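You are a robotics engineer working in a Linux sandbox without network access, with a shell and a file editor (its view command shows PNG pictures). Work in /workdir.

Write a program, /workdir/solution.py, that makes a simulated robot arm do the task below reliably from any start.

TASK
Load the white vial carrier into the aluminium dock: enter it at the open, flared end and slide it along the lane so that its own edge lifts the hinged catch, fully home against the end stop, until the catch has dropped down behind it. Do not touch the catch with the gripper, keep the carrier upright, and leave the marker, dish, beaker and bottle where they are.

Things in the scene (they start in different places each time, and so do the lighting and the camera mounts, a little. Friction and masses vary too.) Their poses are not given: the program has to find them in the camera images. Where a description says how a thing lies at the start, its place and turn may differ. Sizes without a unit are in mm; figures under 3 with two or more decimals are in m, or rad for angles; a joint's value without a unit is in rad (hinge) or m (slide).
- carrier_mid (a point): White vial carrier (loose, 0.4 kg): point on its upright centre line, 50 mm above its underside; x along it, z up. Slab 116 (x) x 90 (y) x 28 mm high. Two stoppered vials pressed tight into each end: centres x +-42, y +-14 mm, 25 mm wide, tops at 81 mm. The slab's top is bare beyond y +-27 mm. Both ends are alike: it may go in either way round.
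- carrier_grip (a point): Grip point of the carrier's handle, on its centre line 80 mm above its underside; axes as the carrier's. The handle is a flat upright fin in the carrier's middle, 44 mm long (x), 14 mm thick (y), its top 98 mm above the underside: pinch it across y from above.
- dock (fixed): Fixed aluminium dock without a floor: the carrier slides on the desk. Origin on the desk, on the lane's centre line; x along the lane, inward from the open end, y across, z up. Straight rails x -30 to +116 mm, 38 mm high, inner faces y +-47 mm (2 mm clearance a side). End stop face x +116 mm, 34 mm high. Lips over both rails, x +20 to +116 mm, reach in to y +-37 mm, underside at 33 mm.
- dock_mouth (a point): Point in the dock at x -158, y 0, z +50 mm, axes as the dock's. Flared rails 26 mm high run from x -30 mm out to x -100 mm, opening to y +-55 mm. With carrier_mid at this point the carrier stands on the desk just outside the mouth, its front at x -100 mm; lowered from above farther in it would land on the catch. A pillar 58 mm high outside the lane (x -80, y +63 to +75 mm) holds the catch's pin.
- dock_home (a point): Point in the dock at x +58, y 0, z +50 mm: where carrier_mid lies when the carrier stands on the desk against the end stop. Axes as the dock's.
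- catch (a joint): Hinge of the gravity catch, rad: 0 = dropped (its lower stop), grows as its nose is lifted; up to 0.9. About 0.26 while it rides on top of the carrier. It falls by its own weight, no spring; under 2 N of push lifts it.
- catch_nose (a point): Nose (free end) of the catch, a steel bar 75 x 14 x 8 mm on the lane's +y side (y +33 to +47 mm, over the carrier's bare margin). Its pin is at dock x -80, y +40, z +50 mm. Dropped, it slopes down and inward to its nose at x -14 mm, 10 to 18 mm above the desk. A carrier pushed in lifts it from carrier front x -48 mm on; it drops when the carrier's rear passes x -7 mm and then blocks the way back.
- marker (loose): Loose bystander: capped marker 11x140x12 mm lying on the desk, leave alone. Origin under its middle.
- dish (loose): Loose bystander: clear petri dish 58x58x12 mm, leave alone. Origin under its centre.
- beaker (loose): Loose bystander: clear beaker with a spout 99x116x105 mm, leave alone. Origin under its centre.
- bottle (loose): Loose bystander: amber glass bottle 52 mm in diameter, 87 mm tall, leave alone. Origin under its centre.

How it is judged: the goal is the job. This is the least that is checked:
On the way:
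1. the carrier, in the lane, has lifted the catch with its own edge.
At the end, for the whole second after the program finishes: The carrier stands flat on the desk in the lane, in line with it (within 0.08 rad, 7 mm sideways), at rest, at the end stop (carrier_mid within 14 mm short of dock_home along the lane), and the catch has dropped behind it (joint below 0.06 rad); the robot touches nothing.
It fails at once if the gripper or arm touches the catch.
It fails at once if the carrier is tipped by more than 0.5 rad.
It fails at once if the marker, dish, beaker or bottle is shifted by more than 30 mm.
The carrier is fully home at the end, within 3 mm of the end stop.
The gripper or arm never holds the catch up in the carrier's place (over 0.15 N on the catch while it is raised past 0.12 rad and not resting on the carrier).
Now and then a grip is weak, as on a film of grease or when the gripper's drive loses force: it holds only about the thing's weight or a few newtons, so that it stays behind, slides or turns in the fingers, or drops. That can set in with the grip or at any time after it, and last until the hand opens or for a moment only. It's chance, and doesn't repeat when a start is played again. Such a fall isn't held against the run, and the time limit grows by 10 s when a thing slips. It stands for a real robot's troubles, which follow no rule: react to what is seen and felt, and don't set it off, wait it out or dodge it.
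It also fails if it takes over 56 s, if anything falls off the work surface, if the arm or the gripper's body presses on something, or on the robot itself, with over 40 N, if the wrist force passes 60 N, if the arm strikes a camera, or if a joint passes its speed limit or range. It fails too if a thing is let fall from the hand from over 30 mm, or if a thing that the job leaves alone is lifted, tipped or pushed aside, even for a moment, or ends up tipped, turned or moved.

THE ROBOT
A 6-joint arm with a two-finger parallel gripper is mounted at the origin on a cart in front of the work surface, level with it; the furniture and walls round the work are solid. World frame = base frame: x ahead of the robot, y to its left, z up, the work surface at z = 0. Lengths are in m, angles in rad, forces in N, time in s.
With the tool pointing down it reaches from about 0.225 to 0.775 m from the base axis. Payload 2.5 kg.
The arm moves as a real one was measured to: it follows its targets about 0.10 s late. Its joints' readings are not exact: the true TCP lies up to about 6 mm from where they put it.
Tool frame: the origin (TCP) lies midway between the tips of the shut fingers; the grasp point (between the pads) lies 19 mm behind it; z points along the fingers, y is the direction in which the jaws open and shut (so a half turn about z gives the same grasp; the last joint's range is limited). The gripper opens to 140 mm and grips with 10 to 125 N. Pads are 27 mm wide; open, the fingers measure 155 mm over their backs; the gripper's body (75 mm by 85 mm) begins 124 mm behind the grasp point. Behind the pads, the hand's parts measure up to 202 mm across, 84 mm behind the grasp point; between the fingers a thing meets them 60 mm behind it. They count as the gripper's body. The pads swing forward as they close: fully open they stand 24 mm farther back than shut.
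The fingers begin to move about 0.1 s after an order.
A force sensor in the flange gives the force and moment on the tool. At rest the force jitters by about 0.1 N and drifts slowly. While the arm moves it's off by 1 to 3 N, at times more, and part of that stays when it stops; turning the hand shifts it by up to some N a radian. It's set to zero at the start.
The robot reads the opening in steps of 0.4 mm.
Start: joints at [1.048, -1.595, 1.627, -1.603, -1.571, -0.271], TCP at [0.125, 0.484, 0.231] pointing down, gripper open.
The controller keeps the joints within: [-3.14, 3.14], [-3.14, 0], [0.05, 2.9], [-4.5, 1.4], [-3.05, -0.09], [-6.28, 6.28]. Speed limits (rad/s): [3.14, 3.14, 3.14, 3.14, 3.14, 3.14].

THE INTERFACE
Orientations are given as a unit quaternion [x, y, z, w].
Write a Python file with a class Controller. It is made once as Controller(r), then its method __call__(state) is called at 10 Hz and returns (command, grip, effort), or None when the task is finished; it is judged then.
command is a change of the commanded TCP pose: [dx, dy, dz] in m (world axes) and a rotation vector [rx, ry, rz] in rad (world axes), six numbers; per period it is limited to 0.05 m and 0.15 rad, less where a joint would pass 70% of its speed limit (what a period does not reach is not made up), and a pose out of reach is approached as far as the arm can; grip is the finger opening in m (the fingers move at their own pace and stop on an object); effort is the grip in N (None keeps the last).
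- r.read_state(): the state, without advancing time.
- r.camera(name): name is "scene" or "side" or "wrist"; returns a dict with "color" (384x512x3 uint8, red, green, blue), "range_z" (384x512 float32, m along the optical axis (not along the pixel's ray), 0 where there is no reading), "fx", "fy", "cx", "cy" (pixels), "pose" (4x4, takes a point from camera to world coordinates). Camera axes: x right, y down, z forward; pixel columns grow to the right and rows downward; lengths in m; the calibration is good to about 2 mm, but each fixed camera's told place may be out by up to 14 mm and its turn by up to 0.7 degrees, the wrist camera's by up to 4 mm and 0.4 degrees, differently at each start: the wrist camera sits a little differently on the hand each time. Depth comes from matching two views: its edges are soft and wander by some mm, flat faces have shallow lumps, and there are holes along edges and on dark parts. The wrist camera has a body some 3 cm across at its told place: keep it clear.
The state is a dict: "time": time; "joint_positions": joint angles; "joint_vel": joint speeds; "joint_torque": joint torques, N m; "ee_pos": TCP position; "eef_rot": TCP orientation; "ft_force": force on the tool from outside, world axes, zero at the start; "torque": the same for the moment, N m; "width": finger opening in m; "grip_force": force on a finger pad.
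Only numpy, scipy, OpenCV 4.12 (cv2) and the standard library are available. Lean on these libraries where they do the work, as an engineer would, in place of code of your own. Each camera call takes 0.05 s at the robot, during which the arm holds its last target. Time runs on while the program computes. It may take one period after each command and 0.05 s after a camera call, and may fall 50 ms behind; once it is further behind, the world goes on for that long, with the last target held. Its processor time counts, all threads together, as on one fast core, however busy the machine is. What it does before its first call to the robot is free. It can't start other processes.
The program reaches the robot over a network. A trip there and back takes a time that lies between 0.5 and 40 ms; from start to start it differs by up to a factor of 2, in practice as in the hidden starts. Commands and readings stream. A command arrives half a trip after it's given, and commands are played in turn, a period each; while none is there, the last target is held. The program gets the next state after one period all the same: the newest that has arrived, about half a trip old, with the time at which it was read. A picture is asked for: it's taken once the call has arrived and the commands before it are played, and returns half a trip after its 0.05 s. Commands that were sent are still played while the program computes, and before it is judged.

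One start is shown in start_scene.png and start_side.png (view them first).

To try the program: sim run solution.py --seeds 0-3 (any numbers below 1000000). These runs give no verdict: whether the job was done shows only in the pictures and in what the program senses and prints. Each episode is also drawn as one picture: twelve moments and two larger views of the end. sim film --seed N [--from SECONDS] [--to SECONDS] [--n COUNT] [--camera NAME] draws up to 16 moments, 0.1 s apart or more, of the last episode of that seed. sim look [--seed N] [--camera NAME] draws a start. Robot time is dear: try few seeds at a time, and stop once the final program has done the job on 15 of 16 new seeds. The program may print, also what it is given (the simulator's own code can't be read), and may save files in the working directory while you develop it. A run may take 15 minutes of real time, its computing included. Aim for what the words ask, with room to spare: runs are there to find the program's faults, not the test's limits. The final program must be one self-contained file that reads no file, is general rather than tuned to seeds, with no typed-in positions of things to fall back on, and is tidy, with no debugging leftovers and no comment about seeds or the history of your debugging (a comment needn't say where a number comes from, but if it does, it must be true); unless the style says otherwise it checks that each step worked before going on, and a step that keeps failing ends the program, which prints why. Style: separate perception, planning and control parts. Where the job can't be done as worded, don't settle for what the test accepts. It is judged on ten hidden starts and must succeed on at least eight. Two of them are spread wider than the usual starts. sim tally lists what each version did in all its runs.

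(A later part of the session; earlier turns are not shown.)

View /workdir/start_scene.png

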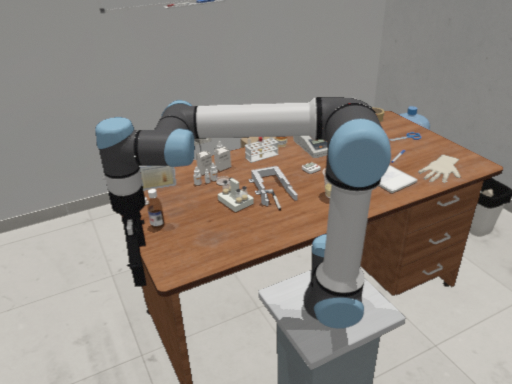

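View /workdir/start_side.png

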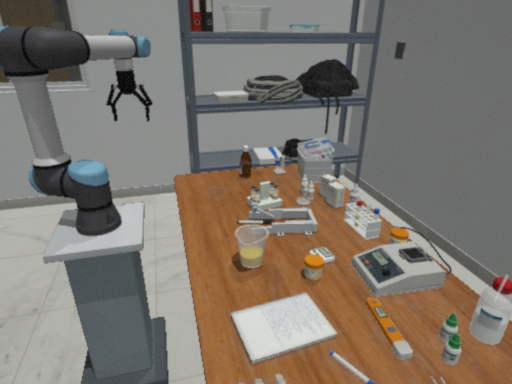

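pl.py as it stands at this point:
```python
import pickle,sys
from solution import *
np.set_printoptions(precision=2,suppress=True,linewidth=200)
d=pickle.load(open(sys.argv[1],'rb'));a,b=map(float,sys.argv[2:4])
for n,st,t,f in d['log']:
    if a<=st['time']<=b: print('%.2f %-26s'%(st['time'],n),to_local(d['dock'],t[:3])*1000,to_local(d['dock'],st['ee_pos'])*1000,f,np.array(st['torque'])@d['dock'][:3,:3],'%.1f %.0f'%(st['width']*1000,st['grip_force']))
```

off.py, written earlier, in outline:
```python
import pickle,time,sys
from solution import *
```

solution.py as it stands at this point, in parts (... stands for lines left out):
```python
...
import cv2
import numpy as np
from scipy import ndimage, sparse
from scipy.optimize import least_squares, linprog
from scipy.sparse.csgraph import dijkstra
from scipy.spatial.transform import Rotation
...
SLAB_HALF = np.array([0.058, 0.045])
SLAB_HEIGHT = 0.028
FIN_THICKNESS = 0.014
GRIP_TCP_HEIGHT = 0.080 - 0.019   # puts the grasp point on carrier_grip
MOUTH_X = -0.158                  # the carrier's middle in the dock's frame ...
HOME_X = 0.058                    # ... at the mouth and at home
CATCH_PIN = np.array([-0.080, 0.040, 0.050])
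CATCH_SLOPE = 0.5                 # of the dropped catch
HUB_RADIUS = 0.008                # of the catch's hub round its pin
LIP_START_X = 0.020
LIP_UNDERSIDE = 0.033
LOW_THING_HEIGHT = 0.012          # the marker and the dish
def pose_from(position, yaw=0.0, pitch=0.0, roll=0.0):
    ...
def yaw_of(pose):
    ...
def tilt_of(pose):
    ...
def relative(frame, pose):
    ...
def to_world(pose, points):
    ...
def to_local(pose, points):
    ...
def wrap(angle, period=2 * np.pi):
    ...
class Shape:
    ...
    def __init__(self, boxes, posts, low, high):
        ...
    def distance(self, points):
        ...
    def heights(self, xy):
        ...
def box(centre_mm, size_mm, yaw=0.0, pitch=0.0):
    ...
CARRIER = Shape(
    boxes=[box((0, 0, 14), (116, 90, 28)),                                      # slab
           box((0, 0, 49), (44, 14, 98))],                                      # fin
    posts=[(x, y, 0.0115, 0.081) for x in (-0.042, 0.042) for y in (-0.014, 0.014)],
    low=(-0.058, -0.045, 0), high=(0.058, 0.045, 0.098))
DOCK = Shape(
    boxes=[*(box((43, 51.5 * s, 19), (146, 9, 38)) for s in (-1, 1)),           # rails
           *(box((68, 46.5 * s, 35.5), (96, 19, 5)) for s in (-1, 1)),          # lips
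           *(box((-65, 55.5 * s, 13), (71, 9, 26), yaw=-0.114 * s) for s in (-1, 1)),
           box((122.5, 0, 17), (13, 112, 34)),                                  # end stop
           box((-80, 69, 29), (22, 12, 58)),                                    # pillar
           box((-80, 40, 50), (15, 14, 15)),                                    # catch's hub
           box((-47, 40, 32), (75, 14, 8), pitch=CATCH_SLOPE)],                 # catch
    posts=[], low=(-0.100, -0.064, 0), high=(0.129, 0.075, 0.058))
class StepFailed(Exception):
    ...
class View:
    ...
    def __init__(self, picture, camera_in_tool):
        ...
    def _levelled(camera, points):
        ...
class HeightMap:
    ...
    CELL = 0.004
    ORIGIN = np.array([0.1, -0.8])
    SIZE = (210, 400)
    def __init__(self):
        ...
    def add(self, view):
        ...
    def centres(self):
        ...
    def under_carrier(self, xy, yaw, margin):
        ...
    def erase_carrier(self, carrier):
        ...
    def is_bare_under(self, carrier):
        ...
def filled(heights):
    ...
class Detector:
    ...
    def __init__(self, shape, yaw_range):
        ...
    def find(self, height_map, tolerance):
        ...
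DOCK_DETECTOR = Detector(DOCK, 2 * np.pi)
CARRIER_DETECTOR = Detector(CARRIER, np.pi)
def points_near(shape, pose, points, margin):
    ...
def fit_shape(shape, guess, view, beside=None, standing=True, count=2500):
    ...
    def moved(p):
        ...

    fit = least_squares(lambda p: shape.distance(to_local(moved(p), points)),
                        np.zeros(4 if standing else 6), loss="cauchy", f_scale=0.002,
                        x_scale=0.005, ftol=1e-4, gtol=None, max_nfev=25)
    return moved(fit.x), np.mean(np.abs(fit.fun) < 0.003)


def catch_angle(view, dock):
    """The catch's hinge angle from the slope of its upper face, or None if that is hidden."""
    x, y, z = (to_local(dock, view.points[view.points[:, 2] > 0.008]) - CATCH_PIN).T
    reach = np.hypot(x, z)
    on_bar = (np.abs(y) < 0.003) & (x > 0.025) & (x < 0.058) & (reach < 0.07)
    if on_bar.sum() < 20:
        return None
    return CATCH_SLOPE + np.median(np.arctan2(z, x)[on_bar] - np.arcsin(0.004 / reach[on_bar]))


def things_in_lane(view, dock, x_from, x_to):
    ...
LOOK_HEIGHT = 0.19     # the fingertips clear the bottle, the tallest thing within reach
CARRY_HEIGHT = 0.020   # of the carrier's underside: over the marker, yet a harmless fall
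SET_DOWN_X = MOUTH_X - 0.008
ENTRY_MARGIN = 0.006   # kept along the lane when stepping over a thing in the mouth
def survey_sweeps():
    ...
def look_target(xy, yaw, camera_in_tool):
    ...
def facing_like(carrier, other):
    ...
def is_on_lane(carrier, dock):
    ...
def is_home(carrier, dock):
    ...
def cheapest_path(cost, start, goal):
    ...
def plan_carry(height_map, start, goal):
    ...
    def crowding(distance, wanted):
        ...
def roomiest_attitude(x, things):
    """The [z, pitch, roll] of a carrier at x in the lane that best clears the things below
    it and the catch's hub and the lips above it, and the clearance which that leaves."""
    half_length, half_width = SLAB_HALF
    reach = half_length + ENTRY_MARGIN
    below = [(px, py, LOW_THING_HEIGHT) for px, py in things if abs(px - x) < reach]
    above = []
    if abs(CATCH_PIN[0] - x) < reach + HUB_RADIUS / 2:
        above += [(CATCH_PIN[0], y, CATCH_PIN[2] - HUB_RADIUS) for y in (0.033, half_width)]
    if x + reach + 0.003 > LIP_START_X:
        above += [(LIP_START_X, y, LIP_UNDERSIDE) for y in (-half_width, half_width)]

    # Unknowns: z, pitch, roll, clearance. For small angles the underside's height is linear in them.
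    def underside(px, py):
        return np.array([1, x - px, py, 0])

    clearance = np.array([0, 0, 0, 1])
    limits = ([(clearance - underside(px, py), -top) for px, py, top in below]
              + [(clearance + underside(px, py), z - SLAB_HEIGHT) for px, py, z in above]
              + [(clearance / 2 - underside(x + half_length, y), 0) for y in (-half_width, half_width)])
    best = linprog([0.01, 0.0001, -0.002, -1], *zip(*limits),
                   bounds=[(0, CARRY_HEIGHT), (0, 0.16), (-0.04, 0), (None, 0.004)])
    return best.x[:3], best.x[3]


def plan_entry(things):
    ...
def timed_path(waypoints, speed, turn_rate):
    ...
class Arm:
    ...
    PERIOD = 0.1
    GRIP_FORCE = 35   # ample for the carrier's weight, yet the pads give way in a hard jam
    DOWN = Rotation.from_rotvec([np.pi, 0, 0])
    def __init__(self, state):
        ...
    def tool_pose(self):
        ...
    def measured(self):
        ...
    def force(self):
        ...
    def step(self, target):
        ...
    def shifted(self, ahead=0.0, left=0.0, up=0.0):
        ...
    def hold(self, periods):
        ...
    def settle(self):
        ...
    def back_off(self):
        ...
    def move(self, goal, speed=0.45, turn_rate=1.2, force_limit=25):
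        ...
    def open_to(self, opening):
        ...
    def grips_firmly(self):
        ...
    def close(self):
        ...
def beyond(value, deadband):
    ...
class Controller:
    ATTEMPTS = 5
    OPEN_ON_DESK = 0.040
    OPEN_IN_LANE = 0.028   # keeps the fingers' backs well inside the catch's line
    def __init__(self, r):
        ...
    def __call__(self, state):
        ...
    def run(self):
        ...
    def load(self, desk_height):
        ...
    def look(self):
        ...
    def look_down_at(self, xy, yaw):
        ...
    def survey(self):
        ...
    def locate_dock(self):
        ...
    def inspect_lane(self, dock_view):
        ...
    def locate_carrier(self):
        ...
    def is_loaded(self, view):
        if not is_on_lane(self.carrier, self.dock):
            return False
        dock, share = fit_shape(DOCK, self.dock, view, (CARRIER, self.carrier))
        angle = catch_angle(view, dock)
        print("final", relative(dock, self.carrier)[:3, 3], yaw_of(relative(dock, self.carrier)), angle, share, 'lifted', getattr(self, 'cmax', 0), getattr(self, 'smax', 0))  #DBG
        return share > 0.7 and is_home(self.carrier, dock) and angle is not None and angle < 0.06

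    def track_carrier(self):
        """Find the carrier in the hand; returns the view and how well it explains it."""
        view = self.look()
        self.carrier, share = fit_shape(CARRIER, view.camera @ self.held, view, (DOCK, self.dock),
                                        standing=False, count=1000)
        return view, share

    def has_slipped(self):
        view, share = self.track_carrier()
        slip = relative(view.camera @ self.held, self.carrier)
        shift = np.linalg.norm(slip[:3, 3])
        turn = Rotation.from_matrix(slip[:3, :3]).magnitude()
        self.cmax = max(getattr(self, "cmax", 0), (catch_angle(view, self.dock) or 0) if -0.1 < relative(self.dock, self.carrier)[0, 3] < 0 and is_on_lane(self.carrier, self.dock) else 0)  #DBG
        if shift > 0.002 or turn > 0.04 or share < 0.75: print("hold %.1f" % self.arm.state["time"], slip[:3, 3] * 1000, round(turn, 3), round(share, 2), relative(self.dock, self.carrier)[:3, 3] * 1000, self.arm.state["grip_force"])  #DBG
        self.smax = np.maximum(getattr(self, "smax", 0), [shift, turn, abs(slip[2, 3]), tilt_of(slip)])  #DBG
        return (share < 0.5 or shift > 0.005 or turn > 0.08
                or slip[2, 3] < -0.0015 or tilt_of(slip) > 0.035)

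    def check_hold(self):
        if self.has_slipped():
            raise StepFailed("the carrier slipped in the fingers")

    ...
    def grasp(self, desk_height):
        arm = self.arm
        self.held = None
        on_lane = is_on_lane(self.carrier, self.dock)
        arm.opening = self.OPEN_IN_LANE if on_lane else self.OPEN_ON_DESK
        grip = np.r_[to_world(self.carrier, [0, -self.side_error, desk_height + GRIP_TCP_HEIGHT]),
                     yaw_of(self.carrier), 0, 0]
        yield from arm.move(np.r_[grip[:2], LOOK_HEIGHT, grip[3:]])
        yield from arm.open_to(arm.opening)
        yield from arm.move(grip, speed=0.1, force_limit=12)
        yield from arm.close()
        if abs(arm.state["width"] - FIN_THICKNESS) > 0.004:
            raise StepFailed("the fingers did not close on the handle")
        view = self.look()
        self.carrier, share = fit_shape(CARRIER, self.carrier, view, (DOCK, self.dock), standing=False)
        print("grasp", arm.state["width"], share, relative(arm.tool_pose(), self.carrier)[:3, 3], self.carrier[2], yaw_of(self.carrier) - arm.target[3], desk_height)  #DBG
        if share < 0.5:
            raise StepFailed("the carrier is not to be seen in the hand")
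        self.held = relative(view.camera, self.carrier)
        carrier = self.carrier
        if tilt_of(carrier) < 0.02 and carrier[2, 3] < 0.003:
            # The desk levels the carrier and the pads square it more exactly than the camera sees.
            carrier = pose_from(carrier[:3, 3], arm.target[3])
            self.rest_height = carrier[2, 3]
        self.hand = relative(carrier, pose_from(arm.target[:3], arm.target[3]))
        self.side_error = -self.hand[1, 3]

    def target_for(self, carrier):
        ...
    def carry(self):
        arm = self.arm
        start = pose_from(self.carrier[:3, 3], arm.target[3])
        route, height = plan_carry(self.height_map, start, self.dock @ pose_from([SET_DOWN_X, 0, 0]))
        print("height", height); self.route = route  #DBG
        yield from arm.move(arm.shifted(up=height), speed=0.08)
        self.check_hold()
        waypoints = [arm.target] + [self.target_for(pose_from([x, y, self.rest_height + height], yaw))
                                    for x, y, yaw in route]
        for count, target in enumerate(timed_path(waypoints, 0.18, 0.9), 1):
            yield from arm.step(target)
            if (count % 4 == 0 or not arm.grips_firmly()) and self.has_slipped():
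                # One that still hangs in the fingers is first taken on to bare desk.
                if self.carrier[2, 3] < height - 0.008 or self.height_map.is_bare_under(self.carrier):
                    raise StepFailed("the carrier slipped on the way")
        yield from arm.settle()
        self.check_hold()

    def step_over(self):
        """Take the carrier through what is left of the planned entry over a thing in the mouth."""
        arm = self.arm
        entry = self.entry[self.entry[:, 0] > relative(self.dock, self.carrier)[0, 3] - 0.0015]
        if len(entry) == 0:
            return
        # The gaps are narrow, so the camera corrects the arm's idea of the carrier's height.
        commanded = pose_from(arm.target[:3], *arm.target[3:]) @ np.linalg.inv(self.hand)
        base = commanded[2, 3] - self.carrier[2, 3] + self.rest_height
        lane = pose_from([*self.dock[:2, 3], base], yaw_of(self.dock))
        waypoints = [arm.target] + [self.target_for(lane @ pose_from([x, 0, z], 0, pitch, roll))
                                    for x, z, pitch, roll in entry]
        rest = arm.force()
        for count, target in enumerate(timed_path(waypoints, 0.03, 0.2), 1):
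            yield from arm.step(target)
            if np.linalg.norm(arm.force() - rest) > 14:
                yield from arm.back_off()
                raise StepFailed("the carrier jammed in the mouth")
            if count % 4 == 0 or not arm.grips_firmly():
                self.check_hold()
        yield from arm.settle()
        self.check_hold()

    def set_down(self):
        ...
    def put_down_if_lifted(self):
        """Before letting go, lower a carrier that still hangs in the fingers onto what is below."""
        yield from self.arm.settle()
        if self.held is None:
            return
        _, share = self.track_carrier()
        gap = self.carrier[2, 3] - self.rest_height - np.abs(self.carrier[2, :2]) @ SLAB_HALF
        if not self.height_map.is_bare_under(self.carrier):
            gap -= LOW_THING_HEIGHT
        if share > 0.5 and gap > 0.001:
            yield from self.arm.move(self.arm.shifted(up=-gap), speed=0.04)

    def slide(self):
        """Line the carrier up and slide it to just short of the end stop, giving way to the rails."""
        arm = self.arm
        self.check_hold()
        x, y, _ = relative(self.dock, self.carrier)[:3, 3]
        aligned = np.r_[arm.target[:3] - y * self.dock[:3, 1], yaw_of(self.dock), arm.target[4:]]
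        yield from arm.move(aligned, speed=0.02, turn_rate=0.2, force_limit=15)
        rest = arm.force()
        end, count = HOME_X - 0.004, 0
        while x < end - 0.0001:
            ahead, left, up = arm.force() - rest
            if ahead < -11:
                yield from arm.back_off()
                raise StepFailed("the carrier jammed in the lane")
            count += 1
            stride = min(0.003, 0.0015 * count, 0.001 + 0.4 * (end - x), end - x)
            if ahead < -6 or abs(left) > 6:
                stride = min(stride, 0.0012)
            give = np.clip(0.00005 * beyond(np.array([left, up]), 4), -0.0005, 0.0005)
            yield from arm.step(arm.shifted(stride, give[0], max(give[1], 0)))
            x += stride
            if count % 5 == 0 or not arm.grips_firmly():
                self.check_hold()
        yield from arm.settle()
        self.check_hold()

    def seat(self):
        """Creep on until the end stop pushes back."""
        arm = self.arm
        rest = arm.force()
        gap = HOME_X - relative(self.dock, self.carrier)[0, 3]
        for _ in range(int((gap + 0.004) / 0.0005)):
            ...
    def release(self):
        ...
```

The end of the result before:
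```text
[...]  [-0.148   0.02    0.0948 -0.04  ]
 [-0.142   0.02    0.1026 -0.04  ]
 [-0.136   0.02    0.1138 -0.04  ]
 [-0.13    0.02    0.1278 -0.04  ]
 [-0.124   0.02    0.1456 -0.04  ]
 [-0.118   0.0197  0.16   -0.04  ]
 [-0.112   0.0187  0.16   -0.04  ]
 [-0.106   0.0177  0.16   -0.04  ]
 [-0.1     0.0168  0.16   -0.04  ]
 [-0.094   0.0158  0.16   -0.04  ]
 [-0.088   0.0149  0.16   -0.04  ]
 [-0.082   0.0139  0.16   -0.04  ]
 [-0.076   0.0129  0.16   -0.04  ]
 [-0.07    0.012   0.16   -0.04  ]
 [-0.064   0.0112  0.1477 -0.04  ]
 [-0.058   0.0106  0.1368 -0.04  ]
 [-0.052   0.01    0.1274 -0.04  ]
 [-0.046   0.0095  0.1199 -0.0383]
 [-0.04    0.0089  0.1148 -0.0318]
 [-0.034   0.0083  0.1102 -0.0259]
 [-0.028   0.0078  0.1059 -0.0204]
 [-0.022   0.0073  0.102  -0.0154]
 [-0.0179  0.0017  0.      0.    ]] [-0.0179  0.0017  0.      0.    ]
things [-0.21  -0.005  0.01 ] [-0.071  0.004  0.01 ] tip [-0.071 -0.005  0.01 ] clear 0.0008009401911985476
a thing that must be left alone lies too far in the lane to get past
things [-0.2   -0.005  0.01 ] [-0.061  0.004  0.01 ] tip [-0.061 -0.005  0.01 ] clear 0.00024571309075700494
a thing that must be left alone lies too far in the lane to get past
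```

```bash
cd /workdir; python3 - <<'E'
s=open('solution.py').read()
s=s.replace('''    best = linprog([0.01, 0.0001, -0.002, -1], *zip(*limits),''','''    # Clearance counts most; ties go to low, unrolled, and nose down only while over something.
    best = linprog([0.01, -0.001 if below else 0.001, -0.002, -1], *zip(*limits),''')
open('solution.py','w').write(s)
E
cat solution.py tail.py > dev.py; sim run dev.py --seeds 4,6,7,10,39 | grep -v match
```

```text
seed 4: ran (9.43 s, 0.57 s of it while the program computed)
  peaks (forces smoothed over 0.04 s; joint_speed as a share of its limit): {'wrist_N': 2.18, 'joint_speed': 0.28}
  printed:
    things [-0.0588 -0.0096  0.005 ] [0.0796 0.0208 0.0139] tip [ 0.0796 -0.0032  0.0057] clear -0.003500000000000001
    Giving up: a thing that must be left alone lies too far in the lane to get past.
    data/r_612_12.pkl (array([ 0.6126, -0.0125]), np.float64(0.02959999675610673))
seed 6: ran (34.71 s, 0.72 s of it while the program computed)
  peaks (forces smoothed over 0.04 s; joint_speed as a share of its limit): {'wrist_N': 14.62, 'joint_speed': 0.29}
  printed:
    things [-0.2437 -0.0353  0.005 ] [-0.1319  0.0055  0.0137] tip [-0.1319 -0.0305  0.0056] clear 0.004
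    grasp 0.012852 0.9708 [-0.0011  0.003   0.0558] [0.0038 0.0006 1.     0.0013] 0.010429094912208114 -0.005254141008703028
    height 0.023311913
    final [0.0571 0.0011 0.0002] -0.0047630599553558335 -0.0033592939940912947 0.9276538201487492 lifted 0.2766598308700331 [0.0016 0.0197 0.0003 0.0176]
    Done: the carrier is home and the catch has dropped.
    data/r_623_94.pkl (array([ 0.6231, -0.095 ]), np.float64(0.06268532457865157))
seed 7: ran (9.2 s, 0.53 s of it while the program computed)
  peaks (forces smoothed over 0.04 s; joint_speed as a share of its limit): {'wrist_N': 2.27, 'joint_speed': 0.29}
  printed:
    things [-0.18    0.0101  0.005 ] [-0.0466  0.0335  0.0135] tip [-0.0466  0.0187  0.0055] clear -0.0005300000000000033
    Giving up: a thing that must be left alone lies too far in the lane to get past.
    data/r_634_66.pkl (array([ 0.6344, -0.0662]), np.float64(-0.07830518355881373))
seed 10: ran (34.75 s, 0.76 s of it while the program computed)
  peaks (forces smoothed over 0.04 s; joint_speed as a share of its limit): {'wrist_N': 12.99, 'joint_speed': 0.28}
  printed:
    things [-0.2439 -0.0254  0.005 ] [-0.1262  0.0419  0.0136] tip [-0.1262  0.0349  0.0063] clear 0.0036497695852534544
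    grasp 0.01323 0.9712 [-0.0012 -0.0015  0.0527] [0.0042 0.001  1.     0.0011] 0.014150425397119804 -0.008536891110817346
    height 0.023267563
    final [0.0584 0.0023 0.0002] -0.003530929437455603 0.0064687819675796066 0.9360824742268041 lifted 0.2810485205611817 [0.0016 0.0191 0.0003 0.0139]
    Done: the carrier is home and the catch has dropped.
    data/r_578_88.pkl (array([0.5782, 0.0884]), np.float64(0.0047264331780130795))
seed 39: ran (9.4 s, 0.53 s of it while the program computed)
  peaks (forces smoothed over 0.04 s; joint_speed as a share of its limit): {'wrist_N': 2.18, 'joint_speed': 0.29}
  printed:
    things [-0.1679 -0.0037  0.005 ] [-0.0275  0.0188  0.0137] tip [-0.0275  0.0126  0.0061] clear -0.0013400000000000044
    Giving up: a thing that must be left alone lies too far in the lane to get past.
    data/r_624_19.pkl (array([ 0.6248, -0.0199]), np.float64(-0.05751604424399701))
seed 4 drawn, picture: /workdir/pics/film_12_4.png
seed 6 drawn, picture: /workdir/pics/film_12_6.png
seed 7 drawn, picture: /workdir/pics/film_12_7.png
seed 10 drawn, picture: /workdir/pics/film_12_10.png
seed 39 drawn, picture: /workdir/pics/film_12_39.png
5 run
```

```bash
cd /workdir; python3 pl.py data/r_578_88.pkl 16 31 | awk 'NR%2' | cut -c1-150; for s in 6 10; do sim film --seed $s --from 0 --to 34.7 --n 2 --camera side; done; sim film --seed 10 --from 16 --to 23 --n 4 --camera side; python3 -c "
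import cv2,glob
for f in sorted(glob.glob('pics/part*')):print(f,cv2.imread(f).shape)"
```

View /workdir/pics/film_12_10.png

```text
16.03 load/carry                 [-186.96  -12.74   75.94] [-205.98  -45.53   75.74] [ 2.28  1.54 -3.7 ] [0.08 0.22 0.03] 13.2 34
16.32 load/carry                 [-167.12   -1.86   75.94] [-190.18  -16.43   75.82] [ 1.55  1.99 -3.83] [0.09 0.14 0.03] 13.2 34
16.52 load/carry/settle/hold     [-164.97   -1.52   75.94] [-170.29   -3.12   75.73] [ 3.04  2.25 -3.79] [ 0.15 -0.22  0.  ] 13.2 34
16.92 load/step_over             [-164.33   -1.52   75.58] [-165.26   -1.49   75.66] [ 1.64  1.66 -3.88] [-0.01  0.05 -0.  ] 13.2 34
17.12 load/step_over             [-162.58   -1.52   74.6 ] [-164.78   -1.48   75.38] [ 1.23  1.7  -3.93] [0.   0.05 0.01] 13.2 34
17.42 load/step_over             [-160.66   -1.52   73.52] [-162.81   -1.49   74.29] [ 1.16  1.54 -3.56] [ 0.   -0.05  0.01] 13.2 34
17.62 load/step_over             [-156.86   -1.52   72.95] [-161.19   -1.49   73.48] [ 1.48  1.66 -4.33] [-0.01 -0.21 -0.  ] 13.2 34
17.91 load/step_over             [-151.41   -1.52   72.85] [-157.04   -1.51   72.72] [ 1.19  1.42 -4.09] [-0.01 -0.21  0.01] 13.2 34
18.11 load/step_over             [-146.18   -1.52   72.7 ] [-152.46   -1.49   72.65] [ 1.07  1.79 -4.15] [-0.03 -0.36 -0.01] 13.2 34
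18.40 load/step_over             [-141.14   -1.52   72.45] [-146.38   -1.5    72.46] [ 0.91  1.83 -3.78] [-0.01 -0.32  0.01] 13.2 34
18.60 load/step_over             [-135.31   -1.52   71.52] [-142.06   -1.5    72.29] [ 1.37  2.06 -4.65] [-0.01 -0.5  -0.01] 13.2 34
18.89 load/step_over             [-129.47   -1.52   70.58] [-135.52   -1.5    71.27] [ 0.67  1.84 -3.65] [-0.02 -0.42 -0.01] 13.2 34
19.09 load/step_over             [-123.63   -1.52   69.65] [-130.55   -1.49   70.52] [ 1.59  1.94 -3.83] [-0.03 -0.49  0.01] 13.2 34
19.39 load/step_over             [-117.8    -1.52   68.72] [-123.83   -1.5    69.37] [ 1.15  1.82 -3.67] [-0.01 -0.39  0.  ] 13.2 34
19.59 load/step_over             [-111.96   -1.52   67.78] [-118.87   -1.5    68.65] [ 1.2   2.33 -3.84] [-0.01 -0.5   0.01] 13.2 34
19.89 load/step_over             [-106.12   -1.52   66.85] [-112.16   -1.5    67.49] [ 0.59  1.84 -3.7 ] [-0.   -0.41 -0.  ] 13.2 34
20.09 load/step_over             [-100.28   -1.52   65.91] [-107.32   -1.5    66.72] [ 0.89  2.13 -5.22] [-0.05 -0.3   0.02] 13.2 34
20.38 load/step_over             [-94.45  -1.52  64.98] [-100.6    -1.49   65.58] [ 0.67  1.88 -4.74] [-0.04 -0.26  0.02] 13.2 34
20.58 load/step_over             [-88.61  -1.52  64.05] [-95.63  -1.49  64.83] [ 0.81  1.55 -4.02] [-0.04 -0.37  0.01] 13.2 34
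20.88 load/step_over             [-82.71  -1.52  63.81] [-88.9   -1.5   63.72] [ 0.72  1.37 -4.32] [-0.02 -0.29  0.02] 13.2 34
21.07 load/step_over             [-77.03  -1.52  63.53] [-83.9   -1.49  63.53] [ 0.77  1.67 -3.98] [-0.03 -0.39  0.  ] 13.2 34
21.37 load/step_over             [-71.72  -1.52  62.72] [-77.33  -1.5   63.18] [ 1.07  1.77 -4.34] [-0.03 -0.35 -0.01] 13.2 34
21.57 load/step_over             [-66.11  -1.52  62.11] [-72.8   -1.5   62.54] [ 1.43  1.91 -4.1 ] [-0.04 -0.33  0.  ] 13.2 34
21.87 load/step_over             [-60.32  -1.52  61.65] [-66.39  -1.5   61.79] [ 0.63  1.82 -4.16] [-0.03 -0.26  0.  ] 13.2 34
22.07 load/step_over             [-57.46  -1.52  60.61] [-61.48  -1.5   61.41] [ 1.2   1.63 -4.33] [-0.02 -0.32  0.01] 13.2 34
22.37 load/step_over             [-58.7   -1.52  58.7 ] [-57.84  -1.5   60.22] [ 1.92  1.78 -3.84] [-0.03 -0.28  0.01] 13.2 34
22.57 load/step_over             [-59.94  -1.52  56.79] [-58.76  -1.51  58.63] [ 2.23  1.36 -4.35] [-0.04 -0.19  0.01] 13.2 34
22.86 load/step_over             [-60.77  -1.52  55.52] [-60.33  -1.48  56.47] [ 1.99  1.87 -3.96] [-0.02 -0.04  0.02] 13.2 34
23.06 load/step_over/settle/hold [-60.87  -1.52  55.36] [-61.03  -1.48  55.32] [ 2.39  1.63 -3.78] [-0.04  0.06 -0.  ] 13.2 34
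23.26 load/set_down              [-60.87  -1.52  54.96] [-61.22  -1.48  55.02] [ 2.53  1.7  -4.14] [-0.03  0.08  0.02] 13.2 34
23.55 load/set_down              [-60.87  -1.52  54.16] [-61.2   -1.49  54.72] [ 2.5   1.7  -3.99] [-0.01  0.11  0.03] 13.2 34
23.75 load/set_down              [-60.87  -1.52  53.36] [-61.22  -1.48  53.92] [ 2.61  1.87 -4.09] [-0.02  0.09 -0.  ] 13.2 34
23.95 load/set_down              [-60.87  -1.52  52.56] [-61.21  -1.5   53.13] [ 2.02  1.52 -2.84] [-0.06  0.13  0.02] 13.2 34
24.15 load/set_down/hold         [-60.87  -1.52  52.96] [-60.84  -1.54  52.87] [-0.07  1.2   4.92] [0.04 0.68 0.05] 13.2 35
24.35 load/slide/move            [-60.87  -1.63  52.96] [-60.86  -1.51  52.94] [ 2.51  1.7  -0.55] [ 0.04 -0.12  0.03] 13.2 35
24.64 load/slide/move            [-60.87  -2.04  52.96] [-60.86  -1.54  52.93] [ 2.85  2.26 -0.59] [ 0.24 -0.14  0.01] 13.2 35
24.84 load/slide/move/settle/hold [-60.87  -2.15  52.96] [-60.88  -1.8   52.94] [ 2.41  2.94 -0.28] [ 0.38 -0.03  0.03] 13.2 35
25.04 load/slide                 [-56.37  -2.15  52.96] [-60.85  -1.99  52.92] [0.97 2.06 0.91] [0.25 0.32 0.05] 13.2 35
25.24 load/slide                 [-50.37  -2.15  52.96] [-57.36  -2.08  52.93] [ 0.77  1.77 -0.3 ] [0.09 0.32 0.03] 13.2 35
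25.44 load/slide                 [-44.37  -2.15  52.96] [-51.42  -2.09  52.91] [ 0.68  1.57 -0.  ] [0.09 0.31 0.03] 13.2 35
25.74 load/slide                 [-38.37  -2.15  52.96] [-45.32  -2.1   52.91] [-0.01  1.14 -0.82] [0.09 0.28 0.03] 13.2 35
25.94 load/slide                 [-32.37  -2.15  52.96] [-39.42  -2.1   52.89] [ 1.05  1.65 -0.48] [0.08 0.31 0.02] 13.2 35
26.24 load/slide                 [-26.37  -2.15  52.96] [-32.45  -2.12  52.89] [-0.08  1.8   0.03] [0.07 0.43 0.03] 13.2 35
26.44 load/slide                 [-20.37  -2.15  52.96] [-27.42  -2.1   52.88] [ 0.22  1.77 -0.83] [0.08 0.27 0.03] 13.2 35
26.64 load/slide                 [-14.37  -2.15  52.96] [-21.44  -2.1   52.87] [ 1.03  2.02 -0.63] [0.08 0.26 0.03] 13.2 35
26.93 load/slide                 [-8.37 -2.15 52.96] [-15.35  -2.09  52.86] [ 0.59  1.44 -1.06] [0.09 0.26 0.03] 13.2 35
27.13 load/slide                 [-2.37 -2.15 52.96] [-9.44 -2.11 52.85] [ 0.87  1.85 -0.61] [0.07 0.25 0.02] 13.2 35
27.43 load/slide                 [ 3.63 -2.15 52.96] [-2.51 -2.12 52.84] [ 0.02  1.8  -0.54] [0.07 0.37 0.03] 13.2 35
27.62 load/slide                 [ 9.63 -2.15 52.96] [ 2.55 -2.1  52.84] [ 0.6   1.74 -1.1 ] [0.08 0.22 0.02] 13.2 35
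27.82 load/slide                 [15.63 -2.15 52.96] [ 8.54 -2.1  52.83] [ 0.73  1.91 -0.71] [0.06 0.23 0.04] 13.2 35
28.12 load/slide                 [21.63 -2.15 52.96] [14.63 -2.09 52.83] [ 0.91  1.17 -1.15] [0.06 0.23 0.03] 13.2 35
28.32 load/slide                 [27.63 -2.15 52.96] [20.55 -2.1  52.82] [ 0.96  1.45 -1.61] [0.07 0.21 0.04] 13.2 35
28.62 load/slide                 [33.63 -2.15 52.96] [27.49 -2.11 52.8 ] [ 0.35  1.87 -0.95] [0.07 0.32 0.01] 13.2 35
28.82 load/slide                 [39.63 -2.15 52.96] [32.55 -2.1  52.82] [ 0.91  1.69 -1.37] [0.07 0.2  0.01] 13.2 35
29.02 load/slide                 [45.63 -2.15 52.96] [38.53 -2.1  52.79] [ 0.86  1.66 -1.8 ] [0.06 0.19 0.03] 13.2 35
29.32 load/slide                 [51.63 -2.15 52.96] [44.63 -2.09 52.8 ] [ 0.42  1.76 -1.8 ] [0.07 0.21 0.02] 13.2 35
29.52 load/slide                 [55.15 -2.15 52.96] [50.52 -2.11 52.8 ] [ 1.7   2.14 -1.4 ] [0.06 0.11 0.02] 13.2 35
29.81 load/seat                  [55.65 -2.15 52.96] [54.95 -2.11 52.78] [ 0.87  1.58 -1.16] [0.09 0.16 0.03] 13.2 35
30.10 load/seat                  [56.65 -2.15 52.96] [55.36 -2.11 52.79] [ 0.96  1.69 -1.57] [0.07 0.15 0.02] 13.2 35
30.30 load/seat                  [57.65 -2.15 52.96] [56.35 -2.09 52.8 ] [ 1.21  1.67 -1.44] [0.07 0.16 0.03] 13.2 35
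30.50 load/seat                  [58.65 -2.15 52.96] [57.34 -2.11 52.78] [ 1.12  1.75 -1.04] [0.04 0.15 0.02] 13.2 35
30.70 load/seat                  [58.65 -2.15 52.96] [57.94 -2.01 52.89] [-6.2   2.46  5.46] [ 0.25  2.52 -0.19] 13.2 35
30.90 release/open_to/hold       [58.65 -2.15 52.96] [58.01 -1.99 52.95] [-6.89  2.22  4.9 ] [ 0.23  2.68 -0.19] 13.2 35
picture: /workdir/pics/part_2_6.png
picture: /workdir/pics/part_3_10.png
picture: /workdir/pics/part_4_10.png
pics/part_0_4.png (900, 1200, 3)
pics/part_1_4.png (600, 1200, 3)
pics/part_2_6.png (450, 1200, 3)
pics/part_3_10.png (450, 1200, 3)
pics/part_4_10.png (900, 1200, 3)
```

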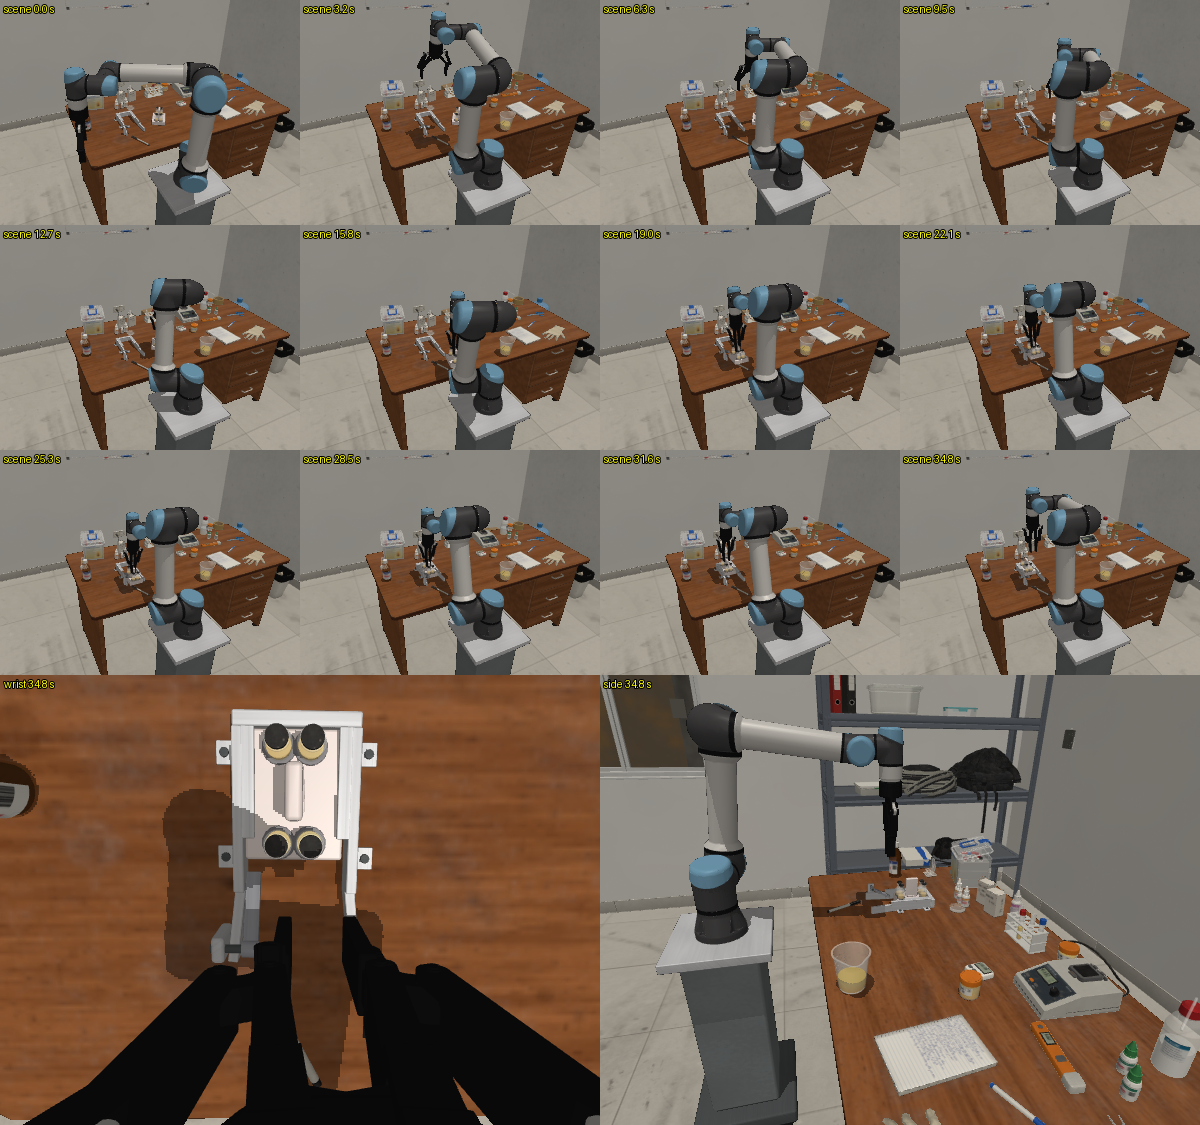

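```bash
cd /workdir; python3 - <<'E'
from off import *
row=[]
for f in('pics/part_2_6.png','pics/part_3_10.png'):
    i=cv2.imread(f);a,b=i[190:290,200:360],i[190:290,800:960]
    row.append(cv2.resize(np.hstack([a,b,cv2.absdiff(a,b)*2]),(1800,375),interpolation=cv2.INTER_CUBIC))
for k in(-1,-2):
  ims=[]
  for f in('578_88','623_94','556_206'):
    d=pickle.load(open(f'data/r_{f}.pkl','rb'));c=d['pics'][k][1];v=View(c,d['cit'])
    C=d['carrier'] if k==-1 else d['pics'][-1][2]
    D,_=fit_shape(DOCK,d['dock'],v,(CARRIER,C));print(relative(d['dock'],D)[:3,3],yaw_of(relative(d['dock'],D)),relative(d['dock'],C)[:3,3],relative(D,C)[:3,3])
    ims.append(overlay(c,v,[(DOCK,D),(CARRIER,C)],4)[80:780,710:1310] if k==-1 else overlay(c,v,[(DOCK,D),(CARRIER,C)],3)[280:800,520:1120])
  row.append(np.hstack(ims))
cv2.imwrite('m.png',np.vstack(row))
E
```

View /workdir/m.png

```text
[-0.0006  0.0002  0.0002] -0.0062866415663306915 [0.0578 0.0021 0.0004] [0.0584 0.0023 0.0002]
[ 0.0002 -0.0001  0.0001] -0.00037928570364227177 [0.0573 0.001  0.0002] [0.0571 0.0011 0.0002]
[0.0001 0.0001 0.0001] -0.000998249398402394 [0.0581 0.0024 0.0003] [0.058  0.0023 0.0002]
[-0.0006 -0.0019  0.0002] -0.0022284409473003345 [ 0.0539 -0.0005 -0.0009] [ 0.0545  0.0016 -0.0011]
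[-0.0004 -0.0018  0.0001] -0.0006718868053683044 [ 0.054  -0.0014 -0.0011] [ 0.0545  0.0005 -0.0013]
[ 0.0004 -0.0009  0.0001] -0.004313090745816781 [ 0.0536  0.0002 -0.001 ] [ 0.0533  0.0013 -0.0011]
```

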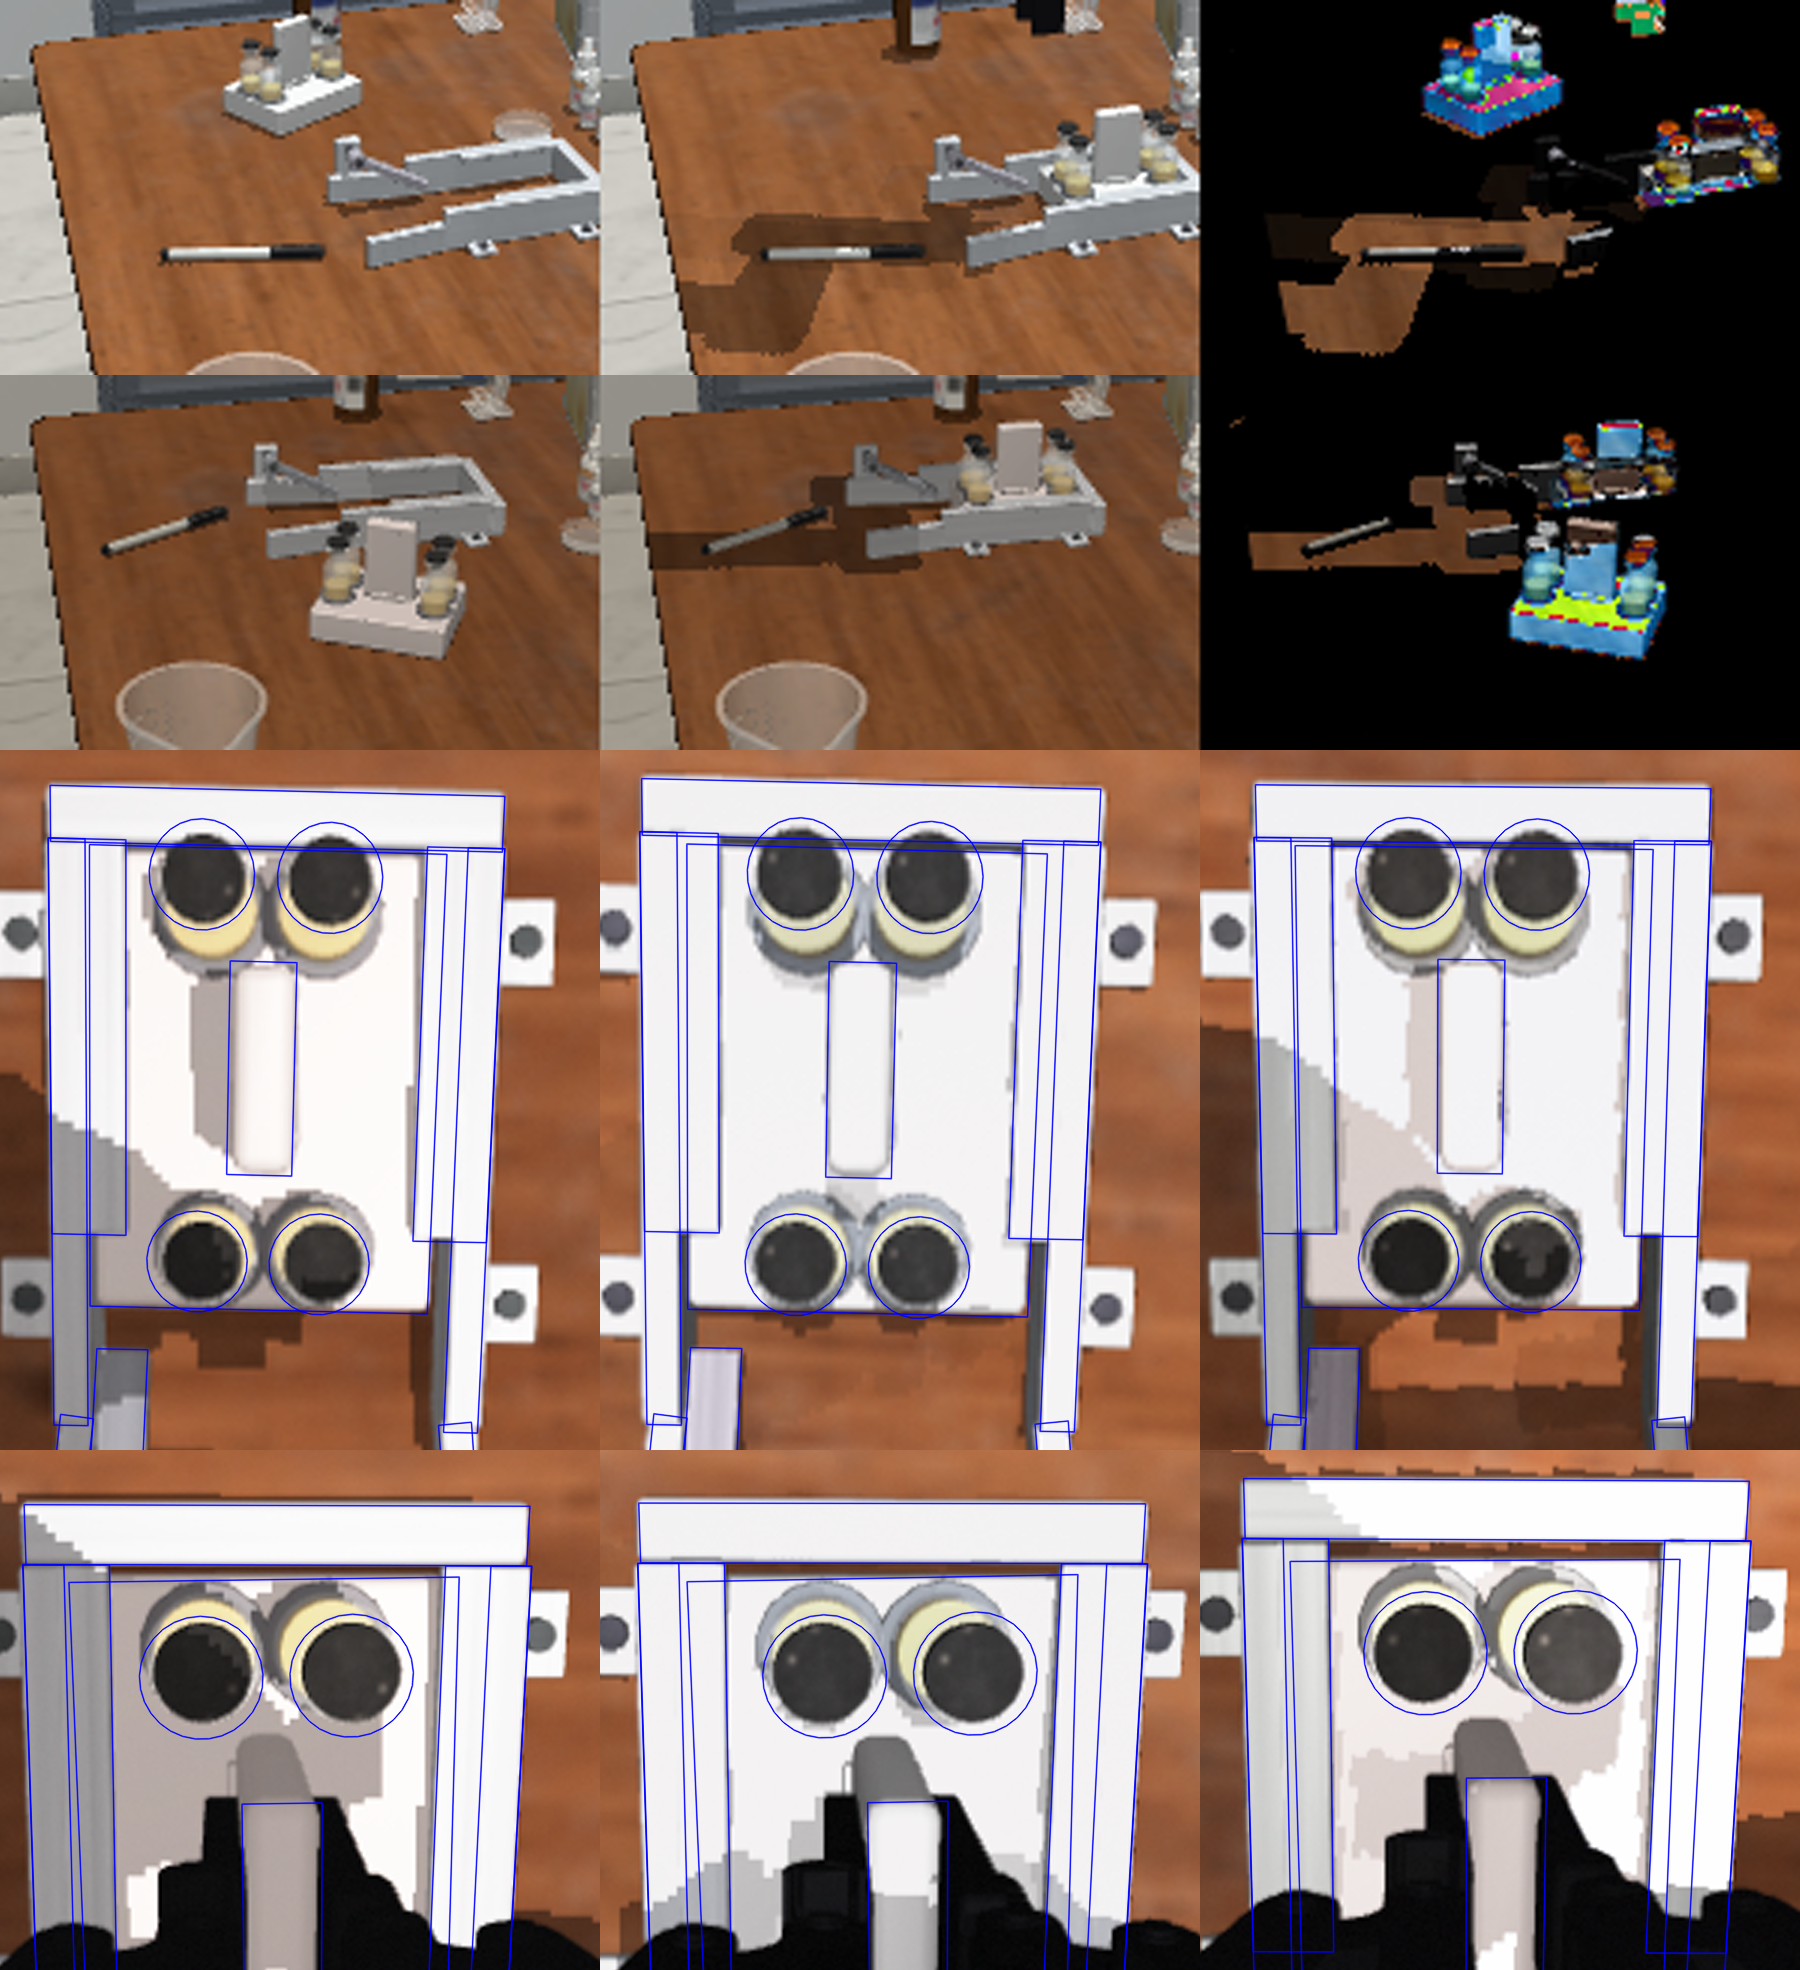

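```bash
cd /workdir; head -8 ed.py > ed2.py; cat >> ed2.py <<'E'
rep('''def catch_angle(view''','''def lane_shift(view, dock, carrier):
    """How far left of its known place the lane appears just ahead of the carrier.

    The arm's readings err a little differently down in the lane than high above it.
    """
    seen, share = fit_shape(DOCK, dock, view, (CARRIER, carrier), count=1200)
    ahead = to_world(carrier, [0.08, 0, 0])
    shift = to_local(dock, ahead)[1] - to_local(seen, ahead)[1]
    return shift if share > 0.6 and abs(shift) < 0.005 else 0.0


def catch_angle(view''')
rep('''    def has_slipped(self):
        view, share = self.track_carrier()
''','''    def has_slipped(self, view):
        share = self.track_carrier(view)
''')
rep('''    def track_carrier(self):
        """Find the carrier in the hand; returns the view and how well it explains it."""
        view = self.look()
''','''    def track_carrier(self, view):
        """Find the carrier in the hand; returns how well it fits."""
''')
rep("        return view, share\n","        return share\n")
rep('''        if self.has_slipped():
            raise StepFailed("the carrier slipped in the fingers")
''','''        view = self.look()
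        if self.has_slipped(view):
            raise StepFailed("the carrier slipped in the fingers")
        return view

    def off_centre(self, view):
        """How far the carrier is to the left of the lane's centre line."""
        return relative(self.dock, self.carrier)[1, 3] - lane_shift(view, self.dock, self.carrier)
''')
rep("and self.has_slipped():","and self.has_slipped(self.look()):")
rep("_, share = self.track_carrier()","share = self.track_carrier(self.look())")
rep('''        # The gaps are narrow, so the camera corrects the arm's idea of the carrier's height.
''','''        # The gaps are narrow, so the camera corrects the lane's height and centre line.
        shift = lane_shift(self.check_hold(), self.dock, self.carrier)
''')
rep("lane = pose_from([*self.dock[:2, 3], base], yaw_of(self.dock))","lane = pose_from([*to_world(self.dock, [0, shift, 0])[:2], base], yaw_of(self.dock))")
between("    def slide(self):","    def seat(",'''    def slide(self):
        """Slide the carrier to just short of the end stop, steering by sight and by feel."""
        arm = self.arm
        aligned = arm.shifted(left=-self.off_centre(self.check_hold()))
        aligned[3] = yaw_of(self.dock)
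        yield from arm.move(aligned, speed=0.02, turn_rate=0.2, force_limit=15)
        rest = arm.force()
        remaining = HOME_X - 0.004 - relative(self.dock, self.carrier)[0, 3]
        count, off_centre = 0, 0.0
        while remaining > 0.0001:
            ahead, left, up = arm.force() - rest
            if ahead < -11:
                yield from arm.back_off()
                raise StepFailed("the carrier jammed in the lane")
            count += 1
            stride = min(0.003, 0.0015 * count, 0.001 + 0.4 * remaining, remaining)
            if ahead < -6 or abs(left) > 6:
                stride = min(stride, 0.0012)
            give_left, give_up = np.clip(0.00005 * beyond(np.array([left, up]), 4), -0.0005, 0.0005)
            yield from arm.step(arm.shifted(stride, give_left - 0.1 * off_centre, max(give_up, 0)))
            remaining -= stride
            if count % 5 == 0 or not arm.grips_firmly():
                off_centre = self.off_centre(self.check_hold())
        yield from arm.settle()
        self.check_hold()

''')
open('solution.py','w').write(s)
E
python3 ed2.py; python3 - <<'E'
from off import *
for f in('578_88','623_94','556_206','588_255'):
    d=pickle.load(open(f'data/r_{f}.pkl','rb'));P=d['pics']
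    print([(round(relative(d['dock'],b[2])[0,3]*1000),float(round(1000*lane_shift(View(a[1],d['cit']),d['dock'],b[2]),1))) for a,b in zip(P[6:],P[7:]) if abs(relative(d['dock'],b[2])[1,3])<.005])
E
cat solution.py tail.py > dev.py; sim run dev.py --seeds 11-16 | grep -v -e match -e drawn -e grasp
```

```text
[(-169, 3.0), (-167, 3.2), (-166, 2.9), (-166, 2.3), (-158, 2.1), (-149, 1.7), (-137, 1.5), (-125, 1.3), (-114, 1.0), (-102, 0.4), (-90, -0.1), (-78, 0.3), (-66, 0.1), (-64, 0.1), (-62, 0.4), (-62, 0.4), (-51, -0.0), (-37, -0.3), (-22, -0.0), (-6, -0.7), (9, -0.8), (24, -1.7), (39, -1.4), (53, -1.8), (54, -2.3)]
[(-169, 3.8), (-166, 3.8), (-167, 3.8), (-167, 3.2), (-160, 3.0), (-150, 2.7), (-139, 2.2), (-127, 2.0), (-115, 1.7), (-104, 1.2), (-92, 1.0), (-79, 0.3), (-70, 0.4), (-69, 1.2), (-68, 0.8), (-68, 1.2), (-58, 0.4), (-42, 0.5), (-27, 0.1), (-13, -0.7), (3, -0.1), (18, -1.3), (33, -2.0), (48, -2.6), (54, -1.6)]
[(-163, 2.4), (-163, 2.6), (-149, 2.4), (-124, 1.9), (-99, 1.2), (-73, 0.7), (-49, -0.2), (-24, 0.3), (2, 0.2), (26, -1.2), (50, -1.1), (54, -1.5)]
[(-167, 3.9), (-167, 3.7), (-137, 3.2), (-97, 2.0), (-58, 0.6), (-17, -0.5), (23, -0.9), (54, -2.1)]
seed 11: ran (34.53 s, 0.69 s of it while the program computed)
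  peaks (forces smoothed over 0.04 s; joint_speed as a share of its limit): {'wrist_N': 13.0, 'joint_speed': 0.33}
  printed:
    height 0.025417035
    final [0.0582 0.0001 0.0003] 0.013799988269555094 0.0037364360502156746 0.9265805574439157 lifted 0.25698932253741974 [0.0012 0.0185 0.0002 0.0078]
    Done: the carrier is home and the catch has dropped.
    data/r_632_80.pkl (array([0.6326, 0.0808]), np.float64(-0.16990668908449652))
seed 12: ran (34.42 s, 0.75 s of it while the program computed)
  peaks (forces smoothed over 0.04 s; joint_speed as a share of its limit): {'wrist_N': 13.47, 'joint_speed': 0.28}
  printed:
    height 0.02
    final [0.0578 0.0017 0.0003] -0.007243572795122066 -0.005971789733191235 0.9247382198952879 lifted 0.25687420012495843 [0.0008 0.0186 0.0003 0.0147]
    Done: the carrier is home and the catch has dropped.
    data/r_584_206.pkl (array([ 0.584 , -0.2066]), np.float64(-0.10643962248418319))
seed 13: ran (35.13 s, 0.72 s of it while the program computed)
  peaks (forces smoothed over 0.04 s; joint_speed as a share of its limit): {'wrist_N': 11.81, 'joint_speed': 0.34}
  printed:
    height 0.02
    final [0.0572 0.0001 0.0003] 0.010939494407024982 0.0065930506305929 0.9332892998678997 lifted 0.259234817835706 [0.0009 0.018  0.0004 0.0153]
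    Done: the carrier is home and the catch has dropped.
    data/r_602_230.pkl (array([ 0.6029, -0.2302]), np.float64(-0.07267472767940952))
seed 14: ran (34.98 s, 0.76 s of it while the program computed)
  peaks (forces smoothed over 0.04 s; joint_speed as a share of its limit): {'wrist_N': 12.79, 'joint_speed': 0.41}
  printed:
    height 0.02
    final [0.0574 0.0018 0.0003] -0.015416187623139167 0.0019993959969771824 0.9226110363391655 lifted 0.2625423056573909 [0.0011 0.0169 0.0004 0.0155]
    Done: the carrier is home and the catch has dropped.
    data/r_553_188.pkl (array([ 0.553 , -0.1887]), np.float64(0.17017314434982125))
seed 15: ran (41.12 s, 0.88 s of it while the program computed)
  peaks (forces smoothed over 0.04 s; joint_speed as a share of its limit): {'wrist_N': 13.93, 'joint_speed': 0.33}
  printed:
    height 0.02
    hold 13.3 [-2.5807 -1.1235  8.2471] 0.006 0.76 [  52.1417 -257.0595   28.1114] 34.00225639343262
    Letting go to look again: the carrier slipped in the fingers.
    height 0.02
    final [0.0577 0.0012 0.0003] 0.024076274655289505 0.0013493015764653449 0.9424561403508772 lifted 0.25923566931766573 [0.0087 0.0296 0.0082 0.0187]
    Done: the carrier is home and the catch has dropped.
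    data/r_559_196.pkl (array([0.5595, 0.1967]), np.float64(-0.1641381323389147))
seed 16: ran (36.38 s, 0.67 s of it while the program computed)
  peaks (forces smoothed over 0.04 s; joint_speed as a share of its limit): {'wrist_N': 11.56, 'joint_speed': 0.4}
  printed:
    height 0.03865961
    final [0.0583 0.0008 0.0002] -0.01572084566613764 0.005692385737747607 0.9193766937669376 lifted 0.2591787759605236 [0.0014 0.0137 0.0004 0.0092]
    Done: the carrier is home and the catch has dropped.
    data/r_495_237.pkl (array([0.4953, 0.2377]), np.float64(-0.14942464491697385))
6 run
```

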